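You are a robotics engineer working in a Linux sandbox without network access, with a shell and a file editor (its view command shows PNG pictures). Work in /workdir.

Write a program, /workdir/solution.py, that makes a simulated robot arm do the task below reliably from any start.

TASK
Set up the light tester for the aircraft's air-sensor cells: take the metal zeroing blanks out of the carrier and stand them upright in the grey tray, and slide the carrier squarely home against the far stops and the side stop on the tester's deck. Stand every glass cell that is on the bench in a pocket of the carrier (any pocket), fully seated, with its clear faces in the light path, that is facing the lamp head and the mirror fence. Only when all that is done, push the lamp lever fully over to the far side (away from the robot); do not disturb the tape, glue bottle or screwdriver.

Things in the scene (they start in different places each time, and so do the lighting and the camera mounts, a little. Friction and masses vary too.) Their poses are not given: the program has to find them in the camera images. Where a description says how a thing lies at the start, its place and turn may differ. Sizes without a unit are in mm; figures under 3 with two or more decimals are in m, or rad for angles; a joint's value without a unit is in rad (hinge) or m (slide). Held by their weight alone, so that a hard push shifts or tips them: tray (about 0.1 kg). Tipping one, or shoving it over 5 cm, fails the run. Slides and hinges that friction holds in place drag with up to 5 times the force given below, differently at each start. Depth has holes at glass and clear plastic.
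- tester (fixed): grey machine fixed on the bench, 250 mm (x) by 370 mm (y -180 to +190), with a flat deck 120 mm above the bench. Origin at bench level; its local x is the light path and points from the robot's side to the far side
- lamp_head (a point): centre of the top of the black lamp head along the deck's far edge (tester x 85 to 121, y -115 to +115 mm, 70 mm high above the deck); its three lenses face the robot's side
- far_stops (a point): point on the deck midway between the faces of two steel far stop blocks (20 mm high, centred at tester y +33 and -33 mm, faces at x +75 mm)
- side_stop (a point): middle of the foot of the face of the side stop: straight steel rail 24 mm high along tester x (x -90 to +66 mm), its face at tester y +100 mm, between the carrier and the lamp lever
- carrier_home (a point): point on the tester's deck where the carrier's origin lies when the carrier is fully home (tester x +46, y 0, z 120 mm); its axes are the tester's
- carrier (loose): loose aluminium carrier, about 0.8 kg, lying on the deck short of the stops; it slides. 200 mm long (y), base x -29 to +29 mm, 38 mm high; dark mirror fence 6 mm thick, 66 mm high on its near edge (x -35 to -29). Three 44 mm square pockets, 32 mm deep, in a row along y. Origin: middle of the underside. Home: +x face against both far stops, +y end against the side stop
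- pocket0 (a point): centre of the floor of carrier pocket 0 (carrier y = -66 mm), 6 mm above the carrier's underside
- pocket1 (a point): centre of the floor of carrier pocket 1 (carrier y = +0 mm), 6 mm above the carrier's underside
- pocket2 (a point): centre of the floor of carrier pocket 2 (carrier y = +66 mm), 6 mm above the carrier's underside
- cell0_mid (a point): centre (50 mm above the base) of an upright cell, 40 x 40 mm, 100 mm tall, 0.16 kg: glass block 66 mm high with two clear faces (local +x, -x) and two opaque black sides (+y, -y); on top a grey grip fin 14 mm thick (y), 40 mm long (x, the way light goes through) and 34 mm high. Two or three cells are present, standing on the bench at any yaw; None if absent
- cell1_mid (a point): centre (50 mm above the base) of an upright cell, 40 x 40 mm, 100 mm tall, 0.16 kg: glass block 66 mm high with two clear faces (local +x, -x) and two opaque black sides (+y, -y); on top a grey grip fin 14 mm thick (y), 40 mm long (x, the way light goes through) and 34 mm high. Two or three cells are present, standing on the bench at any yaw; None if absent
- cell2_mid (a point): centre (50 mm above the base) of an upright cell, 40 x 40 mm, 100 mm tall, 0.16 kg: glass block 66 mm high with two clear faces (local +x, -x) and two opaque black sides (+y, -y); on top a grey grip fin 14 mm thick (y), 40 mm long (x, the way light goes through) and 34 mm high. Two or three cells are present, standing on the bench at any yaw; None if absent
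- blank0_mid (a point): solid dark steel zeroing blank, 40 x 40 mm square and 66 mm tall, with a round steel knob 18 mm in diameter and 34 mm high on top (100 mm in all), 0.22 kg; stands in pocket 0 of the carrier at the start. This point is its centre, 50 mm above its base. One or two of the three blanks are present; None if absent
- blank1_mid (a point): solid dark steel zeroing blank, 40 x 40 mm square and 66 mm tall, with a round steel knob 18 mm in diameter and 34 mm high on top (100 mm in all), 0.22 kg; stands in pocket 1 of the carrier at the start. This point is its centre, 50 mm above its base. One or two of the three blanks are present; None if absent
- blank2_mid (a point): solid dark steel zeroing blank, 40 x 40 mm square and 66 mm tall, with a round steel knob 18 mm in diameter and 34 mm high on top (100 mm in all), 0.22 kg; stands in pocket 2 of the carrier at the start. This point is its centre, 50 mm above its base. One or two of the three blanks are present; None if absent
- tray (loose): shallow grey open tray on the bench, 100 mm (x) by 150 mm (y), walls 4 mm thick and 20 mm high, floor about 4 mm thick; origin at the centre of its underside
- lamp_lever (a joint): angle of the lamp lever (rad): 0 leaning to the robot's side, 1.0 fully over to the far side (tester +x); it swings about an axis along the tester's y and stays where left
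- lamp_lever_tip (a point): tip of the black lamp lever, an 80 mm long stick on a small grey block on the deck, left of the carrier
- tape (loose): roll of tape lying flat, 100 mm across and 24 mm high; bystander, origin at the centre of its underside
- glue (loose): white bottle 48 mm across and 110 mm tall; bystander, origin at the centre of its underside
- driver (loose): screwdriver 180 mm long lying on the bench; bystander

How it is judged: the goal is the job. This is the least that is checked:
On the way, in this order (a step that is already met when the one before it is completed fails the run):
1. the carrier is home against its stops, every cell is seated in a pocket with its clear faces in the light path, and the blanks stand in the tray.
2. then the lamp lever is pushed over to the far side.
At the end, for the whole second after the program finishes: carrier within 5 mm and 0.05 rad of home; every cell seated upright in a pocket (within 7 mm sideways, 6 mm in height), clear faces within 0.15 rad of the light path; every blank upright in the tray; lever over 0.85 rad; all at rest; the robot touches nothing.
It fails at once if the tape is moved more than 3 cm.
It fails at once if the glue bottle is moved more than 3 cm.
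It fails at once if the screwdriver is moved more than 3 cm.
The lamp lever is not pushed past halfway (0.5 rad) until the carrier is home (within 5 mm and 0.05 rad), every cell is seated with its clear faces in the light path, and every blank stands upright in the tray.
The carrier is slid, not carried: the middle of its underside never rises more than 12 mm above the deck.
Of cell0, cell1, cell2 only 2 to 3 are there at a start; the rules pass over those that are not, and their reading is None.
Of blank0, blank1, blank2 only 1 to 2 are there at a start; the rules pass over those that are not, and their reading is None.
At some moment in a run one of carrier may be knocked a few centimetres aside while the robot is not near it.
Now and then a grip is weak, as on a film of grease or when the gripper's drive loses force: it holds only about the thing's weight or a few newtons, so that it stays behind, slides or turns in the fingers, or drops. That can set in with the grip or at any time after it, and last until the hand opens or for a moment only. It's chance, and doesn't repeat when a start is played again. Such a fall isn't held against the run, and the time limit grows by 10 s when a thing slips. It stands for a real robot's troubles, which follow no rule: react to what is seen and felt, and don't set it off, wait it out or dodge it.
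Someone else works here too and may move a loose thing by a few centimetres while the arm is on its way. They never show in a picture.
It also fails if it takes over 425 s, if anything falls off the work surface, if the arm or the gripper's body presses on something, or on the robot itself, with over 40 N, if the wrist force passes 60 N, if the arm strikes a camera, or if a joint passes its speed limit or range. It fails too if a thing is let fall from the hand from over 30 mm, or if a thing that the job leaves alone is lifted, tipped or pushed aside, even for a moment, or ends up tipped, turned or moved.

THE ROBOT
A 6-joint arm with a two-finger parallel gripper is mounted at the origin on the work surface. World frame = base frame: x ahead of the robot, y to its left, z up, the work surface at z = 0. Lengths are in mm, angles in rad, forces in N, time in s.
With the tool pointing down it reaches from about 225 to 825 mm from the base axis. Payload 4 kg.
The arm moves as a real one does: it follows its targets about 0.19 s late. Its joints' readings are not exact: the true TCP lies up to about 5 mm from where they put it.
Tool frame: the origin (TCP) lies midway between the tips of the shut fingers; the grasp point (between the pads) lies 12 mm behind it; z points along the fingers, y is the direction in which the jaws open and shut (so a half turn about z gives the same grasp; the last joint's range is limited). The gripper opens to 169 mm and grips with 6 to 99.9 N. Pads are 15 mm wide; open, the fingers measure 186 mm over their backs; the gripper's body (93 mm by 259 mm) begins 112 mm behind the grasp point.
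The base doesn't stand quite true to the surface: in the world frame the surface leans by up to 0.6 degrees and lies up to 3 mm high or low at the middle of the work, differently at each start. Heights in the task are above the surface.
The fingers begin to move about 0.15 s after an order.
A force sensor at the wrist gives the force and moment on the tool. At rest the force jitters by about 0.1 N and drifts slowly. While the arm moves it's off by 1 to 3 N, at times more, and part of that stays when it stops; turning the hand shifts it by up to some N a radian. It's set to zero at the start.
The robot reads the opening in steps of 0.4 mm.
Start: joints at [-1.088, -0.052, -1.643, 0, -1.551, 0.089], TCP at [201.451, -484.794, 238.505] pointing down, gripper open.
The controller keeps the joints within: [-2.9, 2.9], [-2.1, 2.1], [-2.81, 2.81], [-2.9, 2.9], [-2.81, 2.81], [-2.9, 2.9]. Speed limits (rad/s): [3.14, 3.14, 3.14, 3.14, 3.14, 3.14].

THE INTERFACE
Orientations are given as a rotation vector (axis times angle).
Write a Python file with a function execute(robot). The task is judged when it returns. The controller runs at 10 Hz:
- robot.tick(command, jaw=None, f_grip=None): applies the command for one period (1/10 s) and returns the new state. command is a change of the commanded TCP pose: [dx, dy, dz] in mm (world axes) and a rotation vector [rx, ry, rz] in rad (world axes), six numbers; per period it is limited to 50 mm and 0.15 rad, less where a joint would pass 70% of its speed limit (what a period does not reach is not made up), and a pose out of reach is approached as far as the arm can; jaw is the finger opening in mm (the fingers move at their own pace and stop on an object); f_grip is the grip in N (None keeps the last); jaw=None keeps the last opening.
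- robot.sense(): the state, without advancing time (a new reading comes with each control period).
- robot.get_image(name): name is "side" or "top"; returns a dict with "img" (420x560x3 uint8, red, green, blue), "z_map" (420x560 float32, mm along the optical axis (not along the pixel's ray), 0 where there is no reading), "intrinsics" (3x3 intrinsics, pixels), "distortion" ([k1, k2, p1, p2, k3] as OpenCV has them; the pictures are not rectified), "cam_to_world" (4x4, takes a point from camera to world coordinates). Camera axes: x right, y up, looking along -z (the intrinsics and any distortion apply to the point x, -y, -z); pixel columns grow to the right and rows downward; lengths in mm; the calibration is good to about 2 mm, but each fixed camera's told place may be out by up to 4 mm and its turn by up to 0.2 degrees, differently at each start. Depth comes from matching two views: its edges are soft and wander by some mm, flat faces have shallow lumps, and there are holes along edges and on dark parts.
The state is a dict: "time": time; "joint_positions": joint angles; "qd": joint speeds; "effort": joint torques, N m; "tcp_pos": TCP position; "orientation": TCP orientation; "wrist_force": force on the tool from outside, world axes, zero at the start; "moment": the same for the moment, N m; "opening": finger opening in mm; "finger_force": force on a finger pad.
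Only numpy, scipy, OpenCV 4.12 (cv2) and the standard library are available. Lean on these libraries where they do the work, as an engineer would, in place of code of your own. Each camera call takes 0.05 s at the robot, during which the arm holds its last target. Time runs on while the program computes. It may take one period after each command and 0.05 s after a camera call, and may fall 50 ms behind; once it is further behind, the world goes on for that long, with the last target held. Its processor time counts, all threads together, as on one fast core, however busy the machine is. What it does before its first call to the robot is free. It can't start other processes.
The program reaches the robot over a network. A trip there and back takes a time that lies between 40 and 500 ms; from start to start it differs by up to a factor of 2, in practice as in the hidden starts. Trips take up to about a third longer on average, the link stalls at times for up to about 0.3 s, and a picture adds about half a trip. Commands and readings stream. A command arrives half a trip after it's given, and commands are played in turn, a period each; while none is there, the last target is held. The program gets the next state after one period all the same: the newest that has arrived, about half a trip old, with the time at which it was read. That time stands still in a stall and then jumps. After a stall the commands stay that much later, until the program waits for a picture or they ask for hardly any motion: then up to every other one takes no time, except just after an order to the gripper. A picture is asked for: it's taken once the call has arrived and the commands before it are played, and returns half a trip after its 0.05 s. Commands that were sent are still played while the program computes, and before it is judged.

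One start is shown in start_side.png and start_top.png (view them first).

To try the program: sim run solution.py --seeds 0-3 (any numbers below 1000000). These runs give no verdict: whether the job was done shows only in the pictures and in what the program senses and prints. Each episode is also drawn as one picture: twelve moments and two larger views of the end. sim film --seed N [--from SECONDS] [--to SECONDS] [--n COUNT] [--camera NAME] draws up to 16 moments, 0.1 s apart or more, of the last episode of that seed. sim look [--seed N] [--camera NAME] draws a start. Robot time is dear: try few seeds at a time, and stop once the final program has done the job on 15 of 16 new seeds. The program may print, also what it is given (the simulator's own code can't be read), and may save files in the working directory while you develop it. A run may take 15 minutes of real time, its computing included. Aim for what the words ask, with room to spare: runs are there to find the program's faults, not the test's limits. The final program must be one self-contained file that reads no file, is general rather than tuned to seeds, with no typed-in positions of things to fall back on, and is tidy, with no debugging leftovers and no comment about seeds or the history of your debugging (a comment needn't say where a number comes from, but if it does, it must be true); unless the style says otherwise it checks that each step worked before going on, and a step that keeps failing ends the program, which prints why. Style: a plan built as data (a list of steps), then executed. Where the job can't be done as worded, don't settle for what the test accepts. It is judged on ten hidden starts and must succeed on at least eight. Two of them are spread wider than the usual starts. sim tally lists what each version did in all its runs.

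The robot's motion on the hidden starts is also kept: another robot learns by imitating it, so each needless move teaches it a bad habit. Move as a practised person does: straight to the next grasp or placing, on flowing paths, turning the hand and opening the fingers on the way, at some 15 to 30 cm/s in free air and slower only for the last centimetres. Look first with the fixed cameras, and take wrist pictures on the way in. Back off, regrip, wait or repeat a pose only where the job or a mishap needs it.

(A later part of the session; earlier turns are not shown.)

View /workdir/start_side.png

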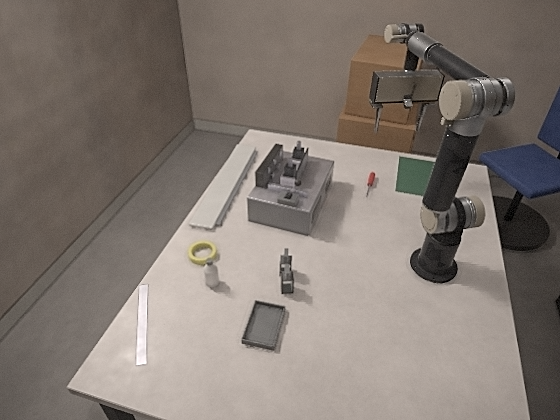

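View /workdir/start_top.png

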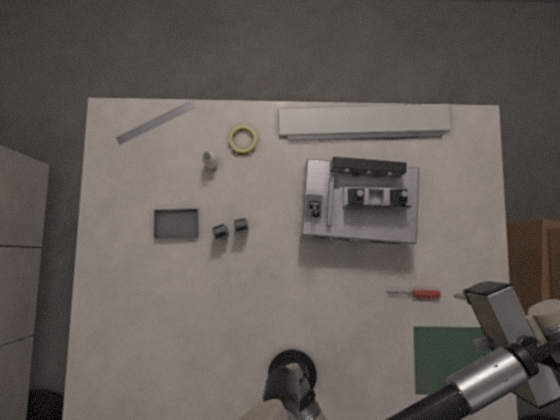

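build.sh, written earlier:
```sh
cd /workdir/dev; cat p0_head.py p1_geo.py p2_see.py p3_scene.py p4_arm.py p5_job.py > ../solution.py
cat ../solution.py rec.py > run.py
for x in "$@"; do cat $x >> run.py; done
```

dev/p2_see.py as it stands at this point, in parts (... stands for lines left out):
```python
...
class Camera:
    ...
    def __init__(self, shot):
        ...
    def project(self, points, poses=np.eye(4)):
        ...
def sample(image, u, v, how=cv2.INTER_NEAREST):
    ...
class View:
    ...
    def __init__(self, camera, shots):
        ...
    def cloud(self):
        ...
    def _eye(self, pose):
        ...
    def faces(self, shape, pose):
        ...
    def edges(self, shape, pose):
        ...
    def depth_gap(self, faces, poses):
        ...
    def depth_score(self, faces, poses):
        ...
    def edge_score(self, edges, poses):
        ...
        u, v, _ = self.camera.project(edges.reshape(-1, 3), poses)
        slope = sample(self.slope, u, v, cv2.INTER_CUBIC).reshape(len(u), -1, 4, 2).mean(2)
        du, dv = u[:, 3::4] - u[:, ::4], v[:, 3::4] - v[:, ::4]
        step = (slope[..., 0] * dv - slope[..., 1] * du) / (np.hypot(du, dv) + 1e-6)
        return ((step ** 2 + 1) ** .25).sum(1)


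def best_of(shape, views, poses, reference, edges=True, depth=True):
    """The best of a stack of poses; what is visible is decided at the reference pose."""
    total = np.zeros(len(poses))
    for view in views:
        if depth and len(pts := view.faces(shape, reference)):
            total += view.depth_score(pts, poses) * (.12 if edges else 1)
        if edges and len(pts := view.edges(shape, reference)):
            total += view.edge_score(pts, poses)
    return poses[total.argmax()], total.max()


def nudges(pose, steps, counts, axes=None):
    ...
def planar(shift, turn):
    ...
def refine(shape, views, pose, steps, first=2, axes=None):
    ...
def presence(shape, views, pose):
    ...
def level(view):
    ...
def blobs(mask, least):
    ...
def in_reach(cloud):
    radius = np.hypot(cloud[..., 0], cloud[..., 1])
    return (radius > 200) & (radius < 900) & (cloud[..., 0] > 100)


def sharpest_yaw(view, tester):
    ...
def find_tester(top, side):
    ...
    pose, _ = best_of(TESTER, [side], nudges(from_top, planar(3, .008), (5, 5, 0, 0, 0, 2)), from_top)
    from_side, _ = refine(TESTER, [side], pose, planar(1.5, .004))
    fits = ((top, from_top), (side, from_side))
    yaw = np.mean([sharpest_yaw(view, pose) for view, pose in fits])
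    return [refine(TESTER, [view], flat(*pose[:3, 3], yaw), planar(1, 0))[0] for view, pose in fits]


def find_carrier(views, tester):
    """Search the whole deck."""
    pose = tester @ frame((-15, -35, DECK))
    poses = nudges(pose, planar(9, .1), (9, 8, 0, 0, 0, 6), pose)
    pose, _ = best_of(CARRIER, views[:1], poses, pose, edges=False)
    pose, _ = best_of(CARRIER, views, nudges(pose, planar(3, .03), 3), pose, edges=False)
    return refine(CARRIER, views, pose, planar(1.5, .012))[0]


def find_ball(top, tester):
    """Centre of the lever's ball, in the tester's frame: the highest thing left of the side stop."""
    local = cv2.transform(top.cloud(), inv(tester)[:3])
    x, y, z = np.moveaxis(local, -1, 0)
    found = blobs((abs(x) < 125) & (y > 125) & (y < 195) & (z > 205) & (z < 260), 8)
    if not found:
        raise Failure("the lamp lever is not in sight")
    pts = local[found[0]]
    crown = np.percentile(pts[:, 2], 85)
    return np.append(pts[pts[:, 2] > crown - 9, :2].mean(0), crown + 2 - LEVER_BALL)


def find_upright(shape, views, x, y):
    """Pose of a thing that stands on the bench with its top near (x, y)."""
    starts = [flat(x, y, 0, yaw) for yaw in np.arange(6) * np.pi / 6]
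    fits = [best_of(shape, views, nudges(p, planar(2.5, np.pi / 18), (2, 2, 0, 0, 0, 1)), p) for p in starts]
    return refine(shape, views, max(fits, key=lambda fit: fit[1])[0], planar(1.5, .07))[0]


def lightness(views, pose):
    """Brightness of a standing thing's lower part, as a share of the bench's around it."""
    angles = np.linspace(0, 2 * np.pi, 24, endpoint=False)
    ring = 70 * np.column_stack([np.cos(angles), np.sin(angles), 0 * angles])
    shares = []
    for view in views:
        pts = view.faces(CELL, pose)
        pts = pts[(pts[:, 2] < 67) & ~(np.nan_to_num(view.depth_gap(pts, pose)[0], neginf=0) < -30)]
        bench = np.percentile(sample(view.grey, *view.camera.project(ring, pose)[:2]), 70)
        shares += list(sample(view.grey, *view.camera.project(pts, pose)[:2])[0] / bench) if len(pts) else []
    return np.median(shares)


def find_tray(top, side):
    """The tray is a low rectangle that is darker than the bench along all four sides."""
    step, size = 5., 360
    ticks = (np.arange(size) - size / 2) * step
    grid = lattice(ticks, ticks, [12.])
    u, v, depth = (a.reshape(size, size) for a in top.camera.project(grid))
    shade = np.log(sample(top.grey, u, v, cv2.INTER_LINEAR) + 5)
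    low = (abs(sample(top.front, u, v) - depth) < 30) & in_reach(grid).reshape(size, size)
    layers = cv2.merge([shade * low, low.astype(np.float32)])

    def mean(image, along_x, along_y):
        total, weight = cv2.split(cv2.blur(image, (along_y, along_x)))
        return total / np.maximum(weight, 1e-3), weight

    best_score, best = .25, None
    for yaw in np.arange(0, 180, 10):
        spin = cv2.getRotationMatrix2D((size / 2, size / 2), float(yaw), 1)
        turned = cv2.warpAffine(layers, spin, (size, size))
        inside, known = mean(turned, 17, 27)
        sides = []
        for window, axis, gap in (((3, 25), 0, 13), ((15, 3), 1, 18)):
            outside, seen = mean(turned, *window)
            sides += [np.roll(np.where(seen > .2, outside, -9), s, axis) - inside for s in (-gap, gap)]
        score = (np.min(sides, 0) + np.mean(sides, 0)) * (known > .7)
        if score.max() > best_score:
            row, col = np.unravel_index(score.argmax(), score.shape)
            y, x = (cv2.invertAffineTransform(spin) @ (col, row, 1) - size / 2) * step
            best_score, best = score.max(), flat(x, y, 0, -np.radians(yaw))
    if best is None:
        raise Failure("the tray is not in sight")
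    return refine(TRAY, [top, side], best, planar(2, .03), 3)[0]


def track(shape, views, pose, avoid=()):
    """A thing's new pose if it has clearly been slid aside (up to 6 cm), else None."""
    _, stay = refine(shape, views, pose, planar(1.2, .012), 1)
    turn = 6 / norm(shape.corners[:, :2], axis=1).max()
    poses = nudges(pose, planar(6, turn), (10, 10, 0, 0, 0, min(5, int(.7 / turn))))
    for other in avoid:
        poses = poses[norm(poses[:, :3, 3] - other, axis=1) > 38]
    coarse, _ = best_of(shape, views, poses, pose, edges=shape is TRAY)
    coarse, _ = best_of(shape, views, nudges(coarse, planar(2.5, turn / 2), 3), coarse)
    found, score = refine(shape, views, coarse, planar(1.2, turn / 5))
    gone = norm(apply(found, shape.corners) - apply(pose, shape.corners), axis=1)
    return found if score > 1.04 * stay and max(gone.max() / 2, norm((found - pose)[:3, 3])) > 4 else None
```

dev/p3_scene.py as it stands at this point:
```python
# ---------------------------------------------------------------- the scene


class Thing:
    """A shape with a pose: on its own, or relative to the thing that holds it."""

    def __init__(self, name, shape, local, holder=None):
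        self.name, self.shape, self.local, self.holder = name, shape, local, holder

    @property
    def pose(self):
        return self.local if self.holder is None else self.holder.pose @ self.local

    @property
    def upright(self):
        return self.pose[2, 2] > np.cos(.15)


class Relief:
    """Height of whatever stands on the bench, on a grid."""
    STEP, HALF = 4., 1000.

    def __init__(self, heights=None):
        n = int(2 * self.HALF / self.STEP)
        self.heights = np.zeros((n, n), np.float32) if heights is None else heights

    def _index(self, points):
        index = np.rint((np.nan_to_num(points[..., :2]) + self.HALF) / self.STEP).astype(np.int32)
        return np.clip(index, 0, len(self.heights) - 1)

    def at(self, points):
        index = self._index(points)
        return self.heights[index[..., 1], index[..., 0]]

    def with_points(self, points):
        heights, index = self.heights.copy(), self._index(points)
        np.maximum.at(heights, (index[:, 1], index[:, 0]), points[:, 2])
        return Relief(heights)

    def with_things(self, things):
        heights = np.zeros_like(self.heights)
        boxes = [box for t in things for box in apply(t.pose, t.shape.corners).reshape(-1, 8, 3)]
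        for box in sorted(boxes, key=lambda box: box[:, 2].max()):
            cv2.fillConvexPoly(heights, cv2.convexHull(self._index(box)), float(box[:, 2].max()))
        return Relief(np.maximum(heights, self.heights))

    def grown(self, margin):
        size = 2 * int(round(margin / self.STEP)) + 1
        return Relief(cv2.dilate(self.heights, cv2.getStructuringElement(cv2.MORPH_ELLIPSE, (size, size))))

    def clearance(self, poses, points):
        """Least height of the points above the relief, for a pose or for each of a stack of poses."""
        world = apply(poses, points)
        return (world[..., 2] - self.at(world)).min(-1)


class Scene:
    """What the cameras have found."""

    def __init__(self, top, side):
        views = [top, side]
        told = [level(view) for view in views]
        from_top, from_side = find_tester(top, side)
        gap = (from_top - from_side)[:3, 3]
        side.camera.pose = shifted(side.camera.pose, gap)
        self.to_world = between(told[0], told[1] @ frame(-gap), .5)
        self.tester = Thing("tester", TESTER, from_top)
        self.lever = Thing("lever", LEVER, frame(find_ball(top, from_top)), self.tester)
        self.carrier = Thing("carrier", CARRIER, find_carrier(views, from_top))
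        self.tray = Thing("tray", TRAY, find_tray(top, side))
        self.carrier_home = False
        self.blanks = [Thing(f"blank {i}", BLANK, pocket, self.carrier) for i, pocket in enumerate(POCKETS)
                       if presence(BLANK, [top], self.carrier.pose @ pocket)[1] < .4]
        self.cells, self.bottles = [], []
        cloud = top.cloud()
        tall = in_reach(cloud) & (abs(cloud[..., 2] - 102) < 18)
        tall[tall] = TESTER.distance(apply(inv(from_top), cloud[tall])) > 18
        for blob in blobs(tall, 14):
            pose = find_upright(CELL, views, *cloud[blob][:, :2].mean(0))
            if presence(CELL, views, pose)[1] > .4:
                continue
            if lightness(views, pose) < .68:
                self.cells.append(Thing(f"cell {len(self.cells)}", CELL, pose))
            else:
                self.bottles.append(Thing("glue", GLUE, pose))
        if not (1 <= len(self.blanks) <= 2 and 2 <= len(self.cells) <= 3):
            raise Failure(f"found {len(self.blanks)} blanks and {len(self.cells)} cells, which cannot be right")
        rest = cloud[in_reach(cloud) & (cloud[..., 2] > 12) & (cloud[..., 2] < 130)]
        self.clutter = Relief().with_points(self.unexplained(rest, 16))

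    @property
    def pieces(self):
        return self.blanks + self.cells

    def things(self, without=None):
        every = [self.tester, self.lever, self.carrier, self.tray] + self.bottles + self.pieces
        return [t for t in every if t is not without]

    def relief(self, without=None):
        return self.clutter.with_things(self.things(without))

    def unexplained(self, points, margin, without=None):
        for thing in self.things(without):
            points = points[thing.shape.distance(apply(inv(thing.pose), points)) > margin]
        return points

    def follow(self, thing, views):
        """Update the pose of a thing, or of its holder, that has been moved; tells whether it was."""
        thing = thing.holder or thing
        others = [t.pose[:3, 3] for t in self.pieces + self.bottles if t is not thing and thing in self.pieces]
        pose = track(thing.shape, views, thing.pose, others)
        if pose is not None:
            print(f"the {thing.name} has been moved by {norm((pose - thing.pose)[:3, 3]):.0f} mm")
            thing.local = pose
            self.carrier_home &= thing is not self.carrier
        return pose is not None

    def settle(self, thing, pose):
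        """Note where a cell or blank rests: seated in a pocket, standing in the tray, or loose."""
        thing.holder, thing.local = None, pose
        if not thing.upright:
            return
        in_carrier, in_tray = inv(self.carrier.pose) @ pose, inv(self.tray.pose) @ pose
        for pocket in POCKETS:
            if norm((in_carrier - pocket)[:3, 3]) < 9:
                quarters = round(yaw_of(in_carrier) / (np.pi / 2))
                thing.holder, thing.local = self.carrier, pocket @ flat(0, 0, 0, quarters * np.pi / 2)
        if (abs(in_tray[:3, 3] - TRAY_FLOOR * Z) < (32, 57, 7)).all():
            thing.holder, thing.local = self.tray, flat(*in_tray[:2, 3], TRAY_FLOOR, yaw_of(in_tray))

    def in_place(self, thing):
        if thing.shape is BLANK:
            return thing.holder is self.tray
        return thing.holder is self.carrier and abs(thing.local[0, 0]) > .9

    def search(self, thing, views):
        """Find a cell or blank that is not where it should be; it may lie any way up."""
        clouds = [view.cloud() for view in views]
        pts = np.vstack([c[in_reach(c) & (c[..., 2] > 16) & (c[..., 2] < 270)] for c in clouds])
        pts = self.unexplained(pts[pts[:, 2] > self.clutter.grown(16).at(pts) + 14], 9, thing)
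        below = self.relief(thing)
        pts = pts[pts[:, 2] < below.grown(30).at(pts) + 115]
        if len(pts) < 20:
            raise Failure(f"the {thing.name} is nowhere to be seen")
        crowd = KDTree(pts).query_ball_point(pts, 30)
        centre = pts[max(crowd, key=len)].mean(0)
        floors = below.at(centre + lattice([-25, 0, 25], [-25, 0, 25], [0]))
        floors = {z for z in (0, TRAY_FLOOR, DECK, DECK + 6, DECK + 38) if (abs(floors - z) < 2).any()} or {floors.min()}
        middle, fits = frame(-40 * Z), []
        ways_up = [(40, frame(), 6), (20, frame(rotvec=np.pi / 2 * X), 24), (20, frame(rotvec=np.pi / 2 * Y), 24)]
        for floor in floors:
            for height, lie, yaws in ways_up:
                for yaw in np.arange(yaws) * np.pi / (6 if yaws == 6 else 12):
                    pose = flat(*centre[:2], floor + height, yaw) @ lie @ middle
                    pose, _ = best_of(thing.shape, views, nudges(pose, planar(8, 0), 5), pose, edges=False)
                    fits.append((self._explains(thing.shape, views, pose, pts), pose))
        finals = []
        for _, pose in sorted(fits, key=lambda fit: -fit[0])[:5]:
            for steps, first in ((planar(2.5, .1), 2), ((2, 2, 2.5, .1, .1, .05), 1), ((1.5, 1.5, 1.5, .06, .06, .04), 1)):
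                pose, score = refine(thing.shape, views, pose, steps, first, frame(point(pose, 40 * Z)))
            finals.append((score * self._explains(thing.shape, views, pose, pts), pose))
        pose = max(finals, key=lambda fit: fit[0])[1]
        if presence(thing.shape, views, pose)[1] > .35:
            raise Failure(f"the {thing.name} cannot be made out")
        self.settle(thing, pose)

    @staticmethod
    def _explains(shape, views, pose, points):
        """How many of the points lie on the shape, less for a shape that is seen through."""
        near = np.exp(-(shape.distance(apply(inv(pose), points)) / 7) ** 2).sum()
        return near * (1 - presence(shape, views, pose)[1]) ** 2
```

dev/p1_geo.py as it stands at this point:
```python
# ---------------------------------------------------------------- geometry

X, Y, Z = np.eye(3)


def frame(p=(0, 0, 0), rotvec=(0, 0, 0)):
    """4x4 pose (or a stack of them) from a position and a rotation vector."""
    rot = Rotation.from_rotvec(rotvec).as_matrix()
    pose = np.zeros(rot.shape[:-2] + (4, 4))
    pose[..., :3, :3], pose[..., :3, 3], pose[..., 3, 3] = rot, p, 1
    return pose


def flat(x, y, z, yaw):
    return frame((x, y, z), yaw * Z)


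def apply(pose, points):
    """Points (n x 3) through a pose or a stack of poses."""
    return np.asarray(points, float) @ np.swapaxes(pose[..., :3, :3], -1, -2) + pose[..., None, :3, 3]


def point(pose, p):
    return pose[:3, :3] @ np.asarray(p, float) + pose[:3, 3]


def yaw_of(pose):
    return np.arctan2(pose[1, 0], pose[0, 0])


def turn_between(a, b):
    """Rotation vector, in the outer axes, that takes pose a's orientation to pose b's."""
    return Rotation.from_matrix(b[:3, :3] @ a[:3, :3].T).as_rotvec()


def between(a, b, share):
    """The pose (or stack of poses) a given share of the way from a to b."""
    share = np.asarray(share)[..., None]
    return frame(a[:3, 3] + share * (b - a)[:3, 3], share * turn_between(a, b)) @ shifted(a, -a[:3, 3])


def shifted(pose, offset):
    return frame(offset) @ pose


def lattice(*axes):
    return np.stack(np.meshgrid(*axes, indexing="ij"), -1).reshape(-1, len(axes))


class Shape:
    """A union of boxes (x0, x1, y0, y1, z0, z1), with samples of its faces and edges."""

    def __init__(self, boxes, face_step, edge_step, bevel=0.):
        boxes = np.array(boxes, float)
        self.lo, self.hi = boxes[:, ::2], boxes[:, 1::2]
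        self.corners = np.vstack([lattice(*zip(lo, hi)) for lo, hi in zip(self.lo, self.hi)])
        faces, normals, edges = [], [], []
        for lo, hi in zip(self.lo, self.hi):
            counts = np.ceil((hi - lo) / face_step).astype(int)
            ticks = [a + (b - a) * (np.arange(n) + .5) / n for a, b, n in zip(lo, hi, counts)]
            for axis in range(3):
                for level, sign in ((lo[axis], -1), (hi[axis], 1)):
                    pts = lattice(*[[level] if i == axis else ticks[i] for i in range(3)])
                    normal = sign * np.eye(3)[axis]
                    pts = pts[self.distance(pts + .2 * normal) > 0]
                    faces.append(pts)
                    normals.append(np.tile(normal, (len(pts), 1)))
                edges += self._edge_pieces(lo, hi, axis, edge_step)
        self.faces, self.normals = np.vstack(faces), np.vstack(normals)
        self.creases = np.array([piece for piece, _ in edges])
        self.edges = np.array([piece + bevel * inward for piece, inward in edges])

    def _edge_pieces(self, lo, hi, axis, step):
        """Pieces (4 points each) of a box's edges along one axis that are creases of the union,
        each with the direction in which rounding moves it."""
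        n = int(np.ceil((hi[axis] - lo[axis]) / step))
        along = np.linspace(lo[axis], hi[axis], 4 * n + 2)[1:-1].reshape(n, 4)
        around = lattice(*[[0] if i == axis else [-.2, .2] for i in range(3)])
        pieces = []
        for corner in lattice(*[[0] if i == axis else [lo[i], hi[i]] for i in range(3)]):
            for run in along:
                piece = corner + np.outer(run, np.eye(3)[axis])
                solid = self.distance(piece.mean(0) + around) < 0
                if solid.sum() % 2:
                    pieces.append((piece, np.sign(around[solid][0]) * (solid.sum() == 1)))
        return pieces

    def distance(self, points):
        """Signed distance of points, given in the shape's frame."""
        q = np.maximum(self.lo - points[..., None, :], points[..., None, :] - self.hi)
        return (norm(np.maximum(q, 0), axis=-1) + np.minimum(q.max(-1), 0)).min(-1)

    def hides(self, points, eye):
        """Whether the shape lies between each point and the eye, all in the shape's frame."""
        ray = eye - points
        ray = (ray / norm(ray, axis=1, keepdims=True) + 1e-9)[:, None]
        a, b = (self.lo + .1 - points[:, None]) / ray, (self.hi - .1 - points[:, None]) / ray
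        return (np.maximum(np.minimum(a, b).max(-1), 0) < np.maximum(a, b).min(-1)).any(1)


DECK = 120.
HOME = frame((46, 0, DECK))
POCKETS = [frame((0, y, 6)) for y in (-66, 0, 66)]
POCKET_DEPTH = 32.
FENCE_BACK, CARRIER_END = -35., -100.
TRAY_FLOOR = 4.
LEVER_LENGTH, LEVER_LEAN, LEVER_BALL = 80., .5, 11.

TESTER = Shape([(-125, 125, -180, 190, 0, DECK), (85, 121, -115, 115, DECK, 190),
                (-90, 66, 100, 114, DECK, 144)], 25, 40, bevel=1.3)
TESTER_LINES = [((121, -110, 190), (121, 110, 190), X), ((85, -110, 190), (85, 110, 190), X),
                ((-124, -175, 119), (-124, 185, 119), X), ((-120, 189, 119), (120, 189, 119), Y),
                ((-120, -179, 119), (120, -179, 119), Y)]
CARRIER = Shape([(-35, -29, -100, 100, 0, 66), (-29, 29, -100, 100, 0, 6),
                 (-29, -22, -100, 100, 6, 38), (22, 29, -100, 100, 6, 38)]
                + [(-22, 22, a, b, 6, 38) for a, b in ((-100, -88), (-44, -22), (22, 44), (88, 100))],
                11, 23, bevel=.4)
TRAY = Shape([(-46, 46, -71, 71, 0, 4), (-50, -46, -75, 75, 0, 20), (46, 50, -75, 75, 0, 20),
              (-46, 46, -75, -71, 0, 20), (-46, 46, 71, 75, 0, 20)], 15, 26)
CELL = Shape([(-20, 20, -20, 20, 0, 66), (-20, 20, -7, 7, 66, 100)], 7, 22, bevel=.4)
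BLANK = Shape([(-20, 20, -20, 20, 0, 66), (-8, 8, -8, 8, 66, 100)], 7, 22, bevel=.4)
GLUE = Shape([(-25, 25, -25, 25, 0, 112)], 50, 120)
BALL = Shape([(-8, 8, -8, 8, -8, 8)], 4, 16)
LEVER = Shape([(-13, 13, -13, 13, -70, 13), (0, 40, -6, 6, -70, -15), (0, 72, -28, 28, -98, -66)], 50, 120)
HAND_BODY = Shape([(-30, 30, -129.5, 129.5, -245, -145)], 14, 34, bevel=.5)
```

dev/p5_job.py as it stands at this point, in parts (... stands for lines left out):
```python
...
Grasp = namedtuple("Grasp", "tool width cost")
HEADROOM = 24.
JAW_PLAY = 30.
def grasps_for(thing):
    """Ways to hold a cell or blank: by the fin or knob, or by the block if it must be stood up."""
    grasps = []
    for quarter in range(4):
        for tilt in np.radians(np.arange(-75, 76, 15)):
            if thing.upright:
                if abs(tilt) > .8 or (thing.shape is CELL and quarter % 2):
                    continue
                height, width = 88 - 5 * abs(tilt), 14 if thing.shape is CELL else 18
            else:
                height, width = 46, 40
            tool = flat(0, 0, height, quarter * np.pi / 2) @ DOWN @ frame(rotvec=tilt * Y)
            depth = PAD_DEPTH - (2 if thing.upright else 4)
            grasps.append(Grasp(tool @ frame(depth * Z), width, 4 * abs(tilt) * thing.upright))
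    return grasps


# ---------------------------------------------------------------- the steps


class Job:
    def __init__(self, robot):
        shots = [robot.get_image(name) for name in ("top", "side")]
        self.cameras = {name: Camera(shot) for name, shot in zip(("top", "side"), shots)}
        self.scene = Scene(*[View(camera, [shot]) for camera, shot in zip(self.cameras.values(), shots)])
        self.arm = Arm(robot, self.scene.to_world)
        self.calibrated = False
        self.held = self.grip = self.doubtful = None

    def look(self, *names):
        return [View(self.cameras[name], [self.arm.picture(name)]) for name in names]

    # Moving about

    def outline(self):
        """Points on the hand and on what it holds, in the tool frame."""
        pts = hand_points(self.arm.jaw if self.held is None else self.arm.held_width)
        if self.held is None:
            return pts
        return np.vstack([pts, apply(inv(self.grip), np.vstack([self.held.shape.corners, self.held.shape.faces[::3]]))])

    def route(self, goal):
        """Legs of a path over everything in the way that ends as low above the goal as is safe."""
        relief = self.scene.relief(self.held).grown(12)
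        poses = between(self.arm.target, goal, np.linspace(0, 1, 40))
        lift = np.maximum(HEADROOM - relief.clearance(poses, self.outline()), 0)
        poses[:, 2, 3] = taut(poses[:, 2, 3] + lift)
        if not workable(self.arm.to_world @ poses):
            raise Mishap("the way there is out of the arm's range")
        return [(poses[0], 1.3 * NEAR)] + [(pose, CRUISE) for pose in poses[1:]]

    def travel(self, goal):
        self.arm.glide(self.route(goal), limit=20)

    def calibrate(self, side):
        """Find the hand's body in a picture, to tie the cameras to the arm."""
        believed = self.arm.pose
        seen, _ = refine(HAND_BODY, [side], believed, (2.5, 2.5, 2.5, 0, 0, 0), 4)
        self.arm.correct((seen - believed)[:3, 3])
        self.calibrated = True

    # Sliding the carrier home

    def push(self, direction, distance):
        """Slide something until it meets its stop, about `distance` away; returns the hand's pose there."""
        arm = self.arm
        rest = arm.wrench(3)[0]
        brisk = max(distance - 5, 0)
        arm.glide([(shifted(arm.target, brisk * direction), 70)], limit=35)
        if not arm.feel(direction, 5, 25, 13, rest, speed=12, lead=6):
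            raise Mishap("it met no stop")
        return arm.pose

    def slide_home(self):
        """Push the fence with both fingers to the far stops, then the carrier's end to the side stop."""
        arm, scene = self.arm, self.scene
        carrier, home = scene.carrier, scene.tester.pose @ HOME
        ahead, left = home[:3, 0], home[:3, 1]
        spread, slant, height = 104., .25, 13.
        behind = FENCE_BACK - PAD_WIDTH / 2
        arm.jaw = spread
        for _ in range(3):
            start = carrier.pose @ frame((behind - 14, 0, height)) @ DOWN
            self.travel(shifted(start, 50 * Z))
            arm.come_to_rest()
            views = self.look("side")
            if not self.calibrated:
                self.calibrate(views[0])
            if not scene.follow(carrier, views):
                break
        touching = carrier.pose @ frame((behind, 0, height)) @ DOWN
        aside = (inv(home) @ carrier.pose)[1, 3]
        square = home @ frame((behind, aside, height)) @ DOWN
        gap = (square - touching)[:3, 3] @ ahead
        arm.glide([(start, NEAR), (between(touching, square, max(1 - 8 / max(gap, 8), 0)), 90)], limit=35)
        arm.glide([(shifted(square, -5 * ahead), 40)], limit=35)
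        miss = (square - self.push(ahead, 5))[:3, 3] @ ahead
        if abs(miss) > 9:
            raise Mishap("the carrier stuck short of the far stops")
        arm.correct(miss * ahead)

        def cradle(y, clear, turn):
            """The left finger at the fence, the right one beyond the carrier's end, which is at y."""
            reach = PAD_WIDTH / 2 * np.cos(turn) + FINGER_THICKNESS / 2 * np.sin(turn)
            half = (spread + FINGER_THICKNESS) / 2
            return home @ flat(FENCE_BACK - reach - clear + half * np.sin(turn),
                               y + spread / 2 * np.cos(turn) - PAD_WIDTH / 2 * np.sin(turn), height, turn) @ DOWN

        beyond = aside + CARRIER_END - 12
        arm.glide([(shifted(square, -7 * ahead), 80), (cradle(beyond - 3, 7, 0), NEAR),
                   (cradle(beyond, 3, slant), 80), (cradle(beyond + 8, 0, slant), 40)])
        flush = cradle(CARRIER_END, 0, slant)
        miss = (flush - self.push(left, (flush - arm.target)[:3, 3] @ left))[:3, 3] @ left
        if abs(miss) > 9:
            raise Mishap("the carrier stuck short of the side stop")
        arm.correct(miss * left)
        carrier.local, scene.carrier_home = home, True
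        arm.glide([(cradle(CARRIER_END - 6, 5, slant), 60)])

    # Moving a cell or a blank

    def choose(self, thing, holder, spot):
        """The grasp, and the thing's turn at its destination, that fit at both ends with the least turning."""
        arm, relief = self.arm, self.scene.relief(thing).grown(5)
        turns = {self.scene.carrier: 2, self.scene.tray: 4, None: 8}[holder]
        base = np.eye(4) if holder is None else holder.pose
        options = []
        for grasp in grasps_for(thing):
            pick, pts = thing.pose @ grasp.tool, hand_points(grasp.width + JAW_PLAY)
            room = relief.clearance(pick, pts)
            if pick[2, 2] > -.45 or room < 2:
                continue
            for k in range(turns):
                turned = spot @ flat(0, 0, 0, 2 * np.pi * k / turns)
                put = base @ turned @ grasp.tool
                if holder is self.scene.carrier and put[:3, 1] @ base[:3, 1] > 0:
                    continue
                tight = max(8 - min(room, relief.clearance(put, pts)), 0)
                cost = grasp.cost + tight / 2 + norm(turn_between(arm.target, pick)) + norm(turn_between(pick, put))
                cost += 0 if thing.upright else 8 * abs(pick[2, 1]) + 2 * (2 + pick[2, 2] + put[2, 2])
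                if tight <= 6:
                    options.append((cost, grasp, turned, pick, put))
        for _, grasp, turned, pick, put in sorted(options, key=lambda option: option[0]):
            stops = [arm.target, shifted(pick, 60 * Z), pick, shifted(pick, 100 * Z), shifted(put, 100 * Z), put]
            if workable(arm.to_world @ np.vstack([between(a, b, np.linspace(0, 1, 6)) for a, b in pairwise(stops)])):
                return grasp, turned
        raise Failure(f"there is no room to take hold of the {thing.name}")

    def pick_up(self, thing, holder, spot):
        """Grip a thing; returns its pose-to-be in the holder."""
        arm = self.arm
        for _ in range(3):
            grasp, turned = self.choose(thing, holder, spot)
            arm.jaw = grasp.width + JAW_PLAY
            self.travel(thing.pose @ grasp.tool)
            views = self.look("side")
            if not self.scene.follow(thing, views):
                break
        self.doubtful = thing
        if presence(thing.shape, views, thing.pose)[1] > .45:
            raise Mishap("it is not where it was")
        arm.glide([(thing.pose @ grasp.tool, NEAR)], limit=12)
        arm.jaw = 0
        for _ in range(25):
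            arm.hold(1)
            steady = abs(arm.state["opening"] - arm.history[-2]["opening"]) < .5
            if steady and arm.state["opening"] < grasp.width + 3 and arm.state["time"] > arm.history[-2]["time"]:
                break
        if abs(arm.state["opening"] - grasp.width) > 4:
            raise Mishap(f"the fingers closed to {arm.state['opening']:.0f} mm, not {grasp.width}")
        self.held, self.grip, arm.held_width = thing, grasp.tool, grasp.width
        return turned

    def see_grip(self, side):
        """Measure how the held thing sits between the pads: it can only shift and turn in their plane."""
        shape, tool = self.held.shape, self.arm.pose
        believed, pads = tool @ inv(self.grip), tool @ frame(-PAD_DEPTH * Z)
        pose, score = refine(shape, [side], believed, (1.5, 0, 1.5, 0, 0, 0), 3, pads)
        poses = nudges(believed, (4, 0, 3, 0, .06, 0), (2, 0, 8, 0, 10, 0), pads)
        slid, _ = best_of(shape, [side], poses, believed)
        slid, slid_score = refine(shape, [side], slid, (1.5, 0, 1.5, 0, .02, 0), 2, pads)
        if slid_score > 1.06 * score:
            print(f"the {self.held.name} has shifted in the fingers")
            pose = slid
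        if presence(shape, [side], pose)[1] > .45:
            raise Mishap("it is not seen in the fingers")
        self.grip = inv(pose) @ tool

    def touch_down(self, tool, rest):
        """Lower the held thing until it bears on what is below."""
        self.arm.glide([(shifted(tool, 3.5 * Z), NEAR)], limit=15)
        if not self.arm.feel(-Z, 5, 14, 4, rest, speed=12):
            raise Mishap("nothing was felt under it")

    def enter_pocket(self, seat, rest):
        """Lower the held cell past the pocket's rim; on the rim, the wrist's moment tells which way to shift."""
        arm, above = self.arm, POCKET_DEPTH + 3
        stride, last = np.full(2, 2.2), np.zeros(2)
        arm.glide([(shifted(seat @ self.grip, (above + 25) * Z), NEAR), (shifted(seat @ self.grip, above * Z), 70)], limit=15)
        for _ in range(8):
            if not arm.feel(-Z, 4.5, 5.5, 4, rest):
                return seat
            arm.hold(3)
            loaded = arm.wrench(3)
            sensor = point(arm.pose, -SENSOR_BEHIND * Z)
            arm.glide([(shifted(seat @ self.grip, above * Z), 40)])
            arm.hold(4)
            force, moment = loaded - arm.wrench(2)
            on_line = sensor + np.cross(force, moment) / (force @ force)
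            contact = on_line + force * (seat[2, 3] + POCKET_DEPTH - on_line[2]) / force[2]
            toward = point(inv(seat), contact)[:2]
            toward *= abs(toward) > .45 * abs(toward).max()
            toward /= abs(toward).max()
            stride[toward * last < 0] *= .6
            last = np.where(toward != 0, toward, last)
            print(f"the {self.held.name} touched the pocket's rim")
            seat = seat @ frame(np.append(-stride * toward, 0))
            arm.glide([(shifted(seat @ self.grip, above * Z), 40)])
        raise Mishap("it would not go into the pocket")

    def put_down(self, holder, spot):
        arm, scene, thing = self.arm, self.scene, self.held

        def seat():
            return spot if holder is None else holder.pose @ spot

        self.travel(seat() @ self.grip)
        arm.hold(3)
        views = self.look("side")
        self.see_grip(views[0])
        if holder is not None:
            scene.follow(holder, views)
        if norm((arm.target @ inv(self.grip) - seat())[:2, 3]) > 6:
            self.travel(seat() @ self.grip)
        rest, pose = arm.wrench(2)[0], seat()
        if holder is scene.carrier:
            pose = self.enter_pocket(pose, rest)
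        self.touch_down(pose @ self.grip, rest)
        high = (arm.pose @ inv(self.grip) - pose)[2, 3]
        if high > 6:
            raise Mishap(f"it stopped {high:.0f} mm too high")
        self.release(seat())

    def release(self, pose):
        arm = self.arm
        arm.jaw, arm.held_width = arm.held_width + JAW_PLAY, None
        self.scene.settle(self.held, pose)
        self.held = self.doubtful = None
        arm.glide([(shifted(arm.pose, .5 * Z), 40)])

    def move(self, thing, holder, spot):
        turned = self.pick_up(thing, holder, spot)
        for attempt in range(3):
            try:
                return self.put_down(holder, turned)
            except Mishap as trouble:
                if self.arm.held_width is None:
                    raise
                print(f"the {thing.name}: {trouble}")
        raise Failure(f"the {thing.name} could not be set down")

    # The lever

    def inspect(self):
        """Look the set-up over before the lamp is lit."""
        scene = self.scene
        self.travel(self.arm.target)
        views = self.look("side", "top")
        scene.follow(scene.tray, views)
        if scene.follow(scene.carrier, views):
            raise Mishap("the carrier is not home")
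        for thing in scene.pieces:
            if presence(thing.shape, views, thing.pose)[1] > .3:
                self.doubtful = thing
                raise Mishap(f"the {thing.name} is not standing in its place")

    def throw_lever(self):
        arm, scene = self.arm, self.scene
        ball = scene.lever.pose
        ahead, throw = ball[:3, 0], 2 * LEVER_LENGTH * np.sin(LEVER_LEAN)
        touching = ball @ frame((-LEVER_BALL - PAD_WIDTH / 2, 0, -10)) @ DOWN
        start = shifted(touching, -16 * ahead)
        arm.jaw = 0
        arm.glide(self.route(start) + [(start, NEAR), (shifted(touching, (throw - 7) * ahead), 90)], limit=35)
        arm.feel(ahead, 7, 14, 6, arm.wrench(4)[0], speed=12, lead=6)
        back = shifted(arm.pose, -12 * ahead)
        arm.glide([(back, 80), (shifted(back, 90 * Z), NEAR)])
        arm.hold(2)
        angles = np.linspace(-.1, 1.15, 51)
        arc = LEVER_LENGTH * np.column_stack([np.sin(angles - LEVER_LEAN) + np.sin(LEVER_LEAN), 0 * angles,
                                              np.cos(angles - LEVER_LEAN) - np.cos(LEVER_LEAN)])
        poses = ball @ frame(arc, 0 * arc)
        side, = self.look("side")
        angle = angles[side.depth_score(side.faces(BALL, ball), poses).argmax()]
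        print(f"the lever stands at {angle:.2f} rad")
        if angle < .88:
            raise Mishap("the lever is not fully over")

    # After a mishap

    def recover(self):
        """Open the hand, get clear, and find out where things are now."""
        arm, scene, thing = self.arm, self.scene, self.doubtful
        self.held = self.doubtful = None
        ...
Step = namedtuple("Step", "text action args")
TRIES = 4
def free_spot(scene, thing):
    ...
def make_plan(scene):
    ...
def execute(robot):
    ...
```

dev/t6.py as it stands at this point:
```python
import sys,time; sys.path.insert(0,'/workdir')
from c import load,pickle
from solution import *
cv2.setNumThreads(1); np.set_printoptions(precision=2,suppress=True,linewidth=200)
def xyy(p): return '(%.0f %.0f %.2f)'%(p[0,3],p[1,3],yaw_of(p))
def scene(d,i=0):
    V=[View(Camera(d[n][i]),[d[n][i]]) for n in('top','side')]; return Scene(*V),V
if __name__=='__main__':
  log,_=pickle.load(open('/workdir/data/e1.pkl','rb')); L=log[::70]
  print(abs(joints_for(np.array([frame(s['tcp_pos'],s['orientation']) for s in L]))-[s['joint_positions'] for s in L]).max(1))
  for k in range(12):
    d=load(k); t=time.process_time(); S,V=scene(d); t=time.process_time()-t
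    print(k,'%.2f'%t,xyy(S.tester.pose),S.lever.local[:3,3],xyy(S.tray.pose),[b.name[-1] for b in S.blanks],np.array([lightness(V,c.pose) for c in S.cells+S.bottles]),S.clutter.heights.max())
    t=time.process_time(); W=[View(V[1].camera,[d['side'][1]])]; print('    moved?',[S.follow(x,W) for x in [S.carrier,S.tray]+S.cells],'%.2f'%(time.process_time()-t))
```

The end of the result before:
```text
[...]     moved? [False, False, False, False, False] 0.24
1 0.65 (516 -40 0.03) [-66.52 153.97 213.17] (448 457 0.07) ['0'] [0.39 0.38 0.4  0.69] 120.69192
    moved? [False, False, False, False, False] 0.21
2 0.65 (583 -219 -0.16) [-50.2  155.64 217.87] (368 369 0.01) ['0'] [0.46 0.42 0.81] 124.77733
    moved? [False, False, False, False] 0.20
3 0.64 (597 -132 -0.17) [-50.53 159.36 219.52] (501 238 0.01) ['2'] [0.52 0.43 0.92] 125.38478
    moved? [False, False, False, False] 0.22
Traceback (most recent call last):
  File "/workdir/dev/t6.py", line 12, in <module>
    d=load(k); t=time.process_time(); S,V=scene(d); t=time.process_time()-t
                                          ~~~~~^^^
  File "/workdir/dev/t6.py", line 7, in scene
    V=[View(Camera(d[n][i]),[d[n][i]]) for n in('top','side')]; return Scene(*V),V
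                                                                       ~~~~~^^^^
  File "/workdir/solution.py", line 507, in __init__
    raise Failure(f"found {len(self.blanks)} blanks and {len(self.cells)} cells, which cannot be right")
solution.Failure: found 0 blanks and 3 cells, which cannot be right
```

```bash
cd /workdir/dev; cat > t7.py <<'E'
from t6 import *
for k in range(12):
    d=load(k); V=top,side=[View(Camera(d[n][0]),d[n][:1]) for n in('top','side')]; [level(v) for v in V]
    T,Ts=find_tester(*V); side.camera.pose=shifted(side.camera.pose,(T-Ts)[:3,3])
    B=Shape([(-30,30,-25,25,0,24)],5,20); p=T@frame((-28,158,120)); p,_=refine(B,V,p,(3,3,1,0,0,0),3)
    b=find_ball(top,T); bb,_=best_of(BALL,V,nudges(T@frame(b),(1,1,1,0,0,0),6),T@frame(b),edges=False)
    C=find_carrier(V,T)
    print(k,(inv(T)@p)[:3,3],b,(inv(T)@bb)[:3,3],xyy(inv(T)@C))
E
python3 t7.py
```

```text
0 [-23.07 158.27 119.6 ] [-66.17 157.78 214.89] [-65.78 155.82 208.89] (13 -29 0.08)
1 [-27.99 158.21 121.27] [-66.52 153.97 213.17] [-60.52 153.78 211.17] (-8 -42 -0.10)
2 [-24.86 155.47 123.5 ] [-50.2  155.64 217.87] [-46.09 155.29 215.87] (10 -36 -0.14)
3 [-30.11 157.85 119.67] [-50.53 159.36 219.52] [-45.1  157.24 217.52] (9 -44 -0.09)
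4 [-26.52 162.82 120.2 ] [-62.13 154.46 216.19] [-62.31 153.47 210.19] (-1 14 -0.05)
5 [-31.11 160.35 119.53] [-56.6  161.38 221.92] [-50.33 155.66 215.92] (17 -33 -0.06)
6 [-31.44 159.51 119.47] [-60.42 155.4  216.41] [-58.   150.59 213.41] (-10 -44 -0.14)
7 [-22.22 154.68 119.43] [-58.12 153.44 217.42] [-55.92 151.66 212.42] (-1 -29 0.09)
8 [-35.13 159.82 121.97] [-58.05 160.2  219.46] [-54.31 157.76 218.46] (13 -42 -0.03)
9 [-27.6  163.99 123.73] [-55.97 160.42 219.01] [-54.45 156.21 213.01] (10 -30 0.12)
10 [-29.18 160.52 122.23] [-51.43 156.6  220.81] [-46.94 154.4  216.81] (-7 -27 -0.11)
11 [-31.44 158.12 120.57] [-51.67 151.7  221.53] [-49.55 151.   215.53] (6 -53 0.12)
```

```bash
cd /workdir/dev; python3 - <<'E'
def sub(f,*prs):
    s=open(f).read()
    for a,b in zip(prs[::2],prs[1::2]):
        assert s.count(a)==1,(f,a,s.count(a)); s=s.replace(a,b)
    open(f,'w').write(s)
import inspect
open('ed.py','w').write('''def sub(f,*prs):
    s=open(f).read()
    for a,b in zip(prs[::2],prs[1::2]):
        assert s.count(a)==1,(f,a,s.count(a)); s=s.replace(a,b)
    open(f,'w').write(s)
''')
sub('p2_see.py','''def find_carrier(views, tester):
    """Search the whole deck."""
    pose = tester @ frame((-15, -35, DECK))
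    poses = nudges(pose, planar(9, .1), (9, 8, 0, 0, 0, 6), pose)
    pose, _ = best_of(CARRIER, views[:1], poses, pose, edges=False)
    pose, _ = best_of(CARRIER, views, nudges(pose, planar(3, .03), 3), pose, edges=False)
    return refine(CARRIER, views, pose, planar(1.5, .012))[0]
''','''def short_of_stops(poses, tester):
    """Which of the carrier's poses do not put it inside the lamp head or the side stop."""
    corners = apply(inv(tester) @ poses, lattice([-29, 29], [-100, 100], [0]))
    return (corners[..., 0] < 94).all(1) & (corners[..., 1] < 108).all(1)


def find_carrier(views, tester):
    """Search the whole deck; whatever stands in a pocket counts in a pose's favour."""
    top, middle = views[0], tester @ frame((-15, -35, DECK))
    poses = nudges(middle, planar(9, .1), (9, 8, 0, 0, 0, 6), middle)
    poses = poses[short_of_stops(poses, tester)]
    score = top.depth_score(top.faces(CARRIER, middle), poses)
    for pocket in POCKETS:
        score += np.maximum(top.depth_score(top.faces(BLANK, middle @ pocket)[::3], poses @ pocket), 0)
    pose = poses[score.argmax()]
    pose, _ = best_of(CARRIER, views, nudges(pose, planar(3, .03), 3), pose, edges=False)
    return refine(CARRIER, views, pose, planar(1.5, .012))[0]
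''',
'def track(shape, views, pose, avoid=()):\n    """A thing\'s new pose if it has clearly been slid aside (up to 6 cm), else None."""',
'def track(shape, views, pose, possible, load):\n    """A thing\'s new pose if it has clearly been slid aside (by up to 6 cm), else None.\n\n    `possible` picks the poses it could have; `load` lists the cells and blanks that move with it.\n    """',
'''    for other in avoid:
        poses = poses[norm(poses[:, :3, 3] - other, axis=1) > 38]
    coarse, _ = best_of(shape, views, poses, pose, edges=shape is TRAY)
''','''    poses = poses[possible(poses)]
    score = scores(shape, views, poses, pose, edges=shape is TRAY)
    for thing in load:
        score += .4 * scores(thing.shape, views, poses @ thing.local, thing.pose, edges=False)
    coarse = poses[score.argmax()]
''',
'''def best_of(shape, views, poses, reference, edges=True, depth=True):
    """The best of a stack of poses; what is visible is decided at the reference pose."""''','''def scores(shape, views, poses, reference, edges=True):
    """How well each of a stack of poses fits; what is visible is decided at the reference pose."""''',
'if depth and len(pts','if len(pts',
'''    return poses[total.argmax()], total.max()
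''','''    return total


def best_of(shape, views, poses, reference, edges=True):
    total = scores(shape, views, poses, reference, edges)
    return poses[total.argmax()], total.max()
''','(radius < 900)','(radius < 950)')
s=open('p2_see.py').read()
a,b=s.index('def find_ball'),s.index('def find_upright')
s=s[:a]+'''def lever_at(angle):
    """Pose of the lever, in the tester's frame, at an angle or at each of several."""
    return frame(LEVER_PIVOT, np.multiply.outer(angle - LEVER_LEAN, Y))


def lever_angle(views, tester):
    angles = np.linspace(-.1, 1.15, 51)
    poses = tester @ lever_at(angles)
    return angles[scores(BALL, views, poses, poses[25], edges=False).argmax()]


'''+s[b:]
a,b=s.index('def lightness'),s.index('def find_tray')
s=s[:a]+'''def lightness(views, pose):
    """Brightness of a standing thing's lower part, as a share of the bench's around it."""
    angles = np.linspace(0, 2 * np.pi, 24, endpoint=False)
    ring = 70 * np.column_stack([np.cos(angles), np.sin(angles), 0 * angles])
    shares = []
    for view in views:
        pts = view.faces(CELL, pose)
        u, v, depth = view.camera.project(pts, pose)
        open_to_view = (pts[:, 2] < 67) & (sample(view.front, u, v)[0] > depth - 30)
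        bench = np.percentile(sample(view.grey, *view.camera.project(ring, pose)[:2]), 70)
        shares.append(sample(view.grey, u, v)[0, open_to_view] / bench)
    return np.median(np.concatenate(shares))


'''+s[b:]
open('p2_see.py','w').write(s)
sub('p1_geo.py','LEVER_LENGTH, LEVER_LEAN, LEVER_BALL = 80., .5, 11.','LEVER_PIVOT, LEVER_LENGTH, LEVER_LEAN, LEVER_BALL = (-28., 157., 143.), 80., .5, 11.',
'BALL = Shape([(-8, 8, -8, 8, -8, 8)], 4, 16)','BALL = Shape([(-7, 7, -7, 7, 73, 87)], 4, 16)',
'LEVER = Shape([(-13, 13, -13, 13, -70, 13), (0, 40, -6, 6, -70, -15), (0, 72, -28, 28, -98, -66)], 50, 120)','LEVER = Shape([(-10, 10, -13, 13, 69, 88), (-5, 5, -5, 5, 0, 69)], 50, 120)\nLEVER_BLOCK = Shape([(-60, 4, 131, 186, DECK, 146), (-40, -16, 142, 174, 146, 156)], 50, 120)')
sub('p3_scene.py','frame(find_ball(top, from_top)), self.tester)','lever_at(lever_angle(views, from_top)), self.tester)\n        self.block = Thing("lever block", LEVER_BLOCK, from_top)',
'self.tester, self.lever, self.carrier, self.tray] + self.bottles','self.tester, self.block, self.lever, self.carrier, self.tray] + self.bottles',
'''        for blob in blobs(tall, 14):
            pose = find_upright(CELL, views, *cloud[blob][:, :2].mean(0))
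            if presence(CELL, views, pose)[1] > .4:
                continue
            if lightness(views, pose) < .68:
                self.cells.append(Thing(f"cell {len(self.cells)}", CELL, pose))
            else:
                self.bottles.append(Thing("glue", GLUE, pose))
''','''        standing = [find_upright(CELL, views, *cloud[blob][:, :2].mean(0)) for blob in blobs(tall, 14)]
        shades = [lightness(views, pose) for pose in standing]
        for pose, shade in zip(standing, shades):
            if shade >= max(*shades, .55):
                self.bottles.append(Thing("glue", GLUE, pose))
            elif presence(CELL, views, pose)[1] < .4:
                self.cells.append(Thing(f"cell {len(self.cells)}", CELL, pose))
''',
'''        others = [t.pose[:3, 3] for t in self.pieces + self.bottles if t is not thing and thing in self.pieces]
        pose = track(thing.shape, views, thing.pose, others)
''','''        others = np.array([t.pose[:3, 3] for t in self.pieces + self.bottles if thing not in (t, t.holder)])

        def possible(poses):
            if thing is self.carrier:
                return short_of_stops(poses, self.tester.pose)
            return (norm(poses[:, None, :3, 3] - others, axis=2) > 38).all(1)

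        pose = track(thing.shape, views, thing.pose, possible, [t for t in self.pieces if t.holder is thing])
''')
s=open('p5_job.py').read()
a,b=s.index('    def throw_lever'),s.index('    # After a mishap')
s=s[:a]+'''    def throw_lever(self):
        """Push the lever's ball with the shut fingers until the lever meets its stop."""
        arm, lever, tester = self.arm, self.scene.lever, self.scene.tester.pose
        ahead = tester[:3, 0]
        ball, over = (point(pose, LEVER_LENGTH * Z) for pose in (lever.local, lever_at(1.)))
        start, end = (tester @ frame((x - LEVER_BALL - PAD_WIDTH / 2, over[1], over[2] - 10)) @ DOWN
                      for x in (ball[0] - 20, over[0]))
        arm.jaw = 0
        arm.glide(self.route(start) + [(start, NEAR), (shifted(end, -6 * ahead), 90)], limit=35)
        arm.feel(ahead, 7, 14, 6, arm.wrench(4)[0], speed=12, lead=6)
        back = shifted(arm.pose, -12 * ahead)
        arm.glide([(back, 80), (shifted(back, 90 * Z), NEAR)])
        angle = lever_angle(self.look("side"), tester)
        lever.local = lever_at(angle)
        print(f"the lever stands at {angle:.2f} rad")
        if angle < .88:
            raise Mishap("the lever is not fully over")

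'''+s[b:]
open('p5_job.py','w').write(s)
sub('t6.py','S.lever.local[:3,3]','xyy(inv(S.tester.pose)@S.carrier.pose),[lever_angle([v],S.tester.pose).round(2).item() for v in V]')
E
sh build.sh; python3 t6.py
```

```text
[0. 0. 0. 0. 0. 0.]
0 0.71 (500 -89 -0.20) (13 -29 0.08) [0.05, 0.0] (324 397 -0.01) ['1', '2'] [0.44 0.48 0.43 0.95] 128.96446
    moved? [False, False, False, False, False] 0.27
1 0.65 (516 -40 0.03) (-8 -42 -0.10) [0.0, 0.15] (448 457 0.07) ['0'] [0.39 0.38 0.4  0.69] 120.69192
    moved? [False, False, False, False, False] 0.21
2 0.65 (583 -219 -0.16) (10 -36 -0.14) [0.25, 0.3] (368 369 0.01) ['0'] [0.46 0.42 0.81] 124.77733
    moved? [False, False, False, False] 0.20
3 0.66 (597 -132 -0.17) (9 -44 -0.09) [0.2, 0.28] (501 238 0.01) ['2'] [0.52 0.43 0.92] 125.38478
    moved? [False, False, False, False] 0.22
4 0.66 (546 -203 0.18) (-4 -45 -0.02) [0.1, 0.08] (316 395 -0.13) ['0'] [0.36 0.42 0.4  0.95] 125.1279
    moved? [False, False, False, False, False] 0.25
5 0.65 (559 -239 -0.05) (17 -33 -0.06) [0.15, 0.25] (377 440 -0.07) ['0', '1'] [0.44 0.37 0.35 0.89] 128.8108
    moved? [False, False, False, False, False] 0.24
6 0.65 (539 -131 -0.09) (-10 -44 -0.14) [0.1, 0.15] (499 249 0.09) ['0', '1'] [0.46 0.44 0.9 ] 129.18729
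    moved? [False, False, False, False] 0.26
7 0.65 (524 -113 -0.10) (-1 -29 0.09) [0.15, 0.12] (409 232 -0.14) ['0', '2'] [0.39 0.44 0.41 0.67] 129.89827
    moved? [False, False, False, False, False] 0.22
8 0.62 (498 -126 0.11) (13 -42 -0.03) [0.15, 0.2] (422 224 -0.01) ['1', '2'] [0.55 0.46 0.86] 121.3298
    moved? [False, False, False, False] 0.18
9 0.63 (622 -145 0.12) (10 -30 0.12) [0.18, 0.18] (440 330 -0.10) ['0'] [0.46 0.5  0.9 ] 129.6566
    moved? [False, False, False, False] 0.18
10 0.65 (534 -88 -0.19) (-7 -27 -0.11) [0.22, 0.28] (333 422 -0.09) ['2'] [0.48 0.52 0.42 0.91] 113.62981
the carrier has been moved by 7 mm
    moved? [True, False, False, False, False] 0.22
11 0.62 (512 -75 -0.14) (6 -53 0.12) [0.25, 0.2] (318 363 -0.07) ['0', '2'] [0.59 0.62 0.97] 127.40384
    moved? [False, False, False, False] 0.19
```

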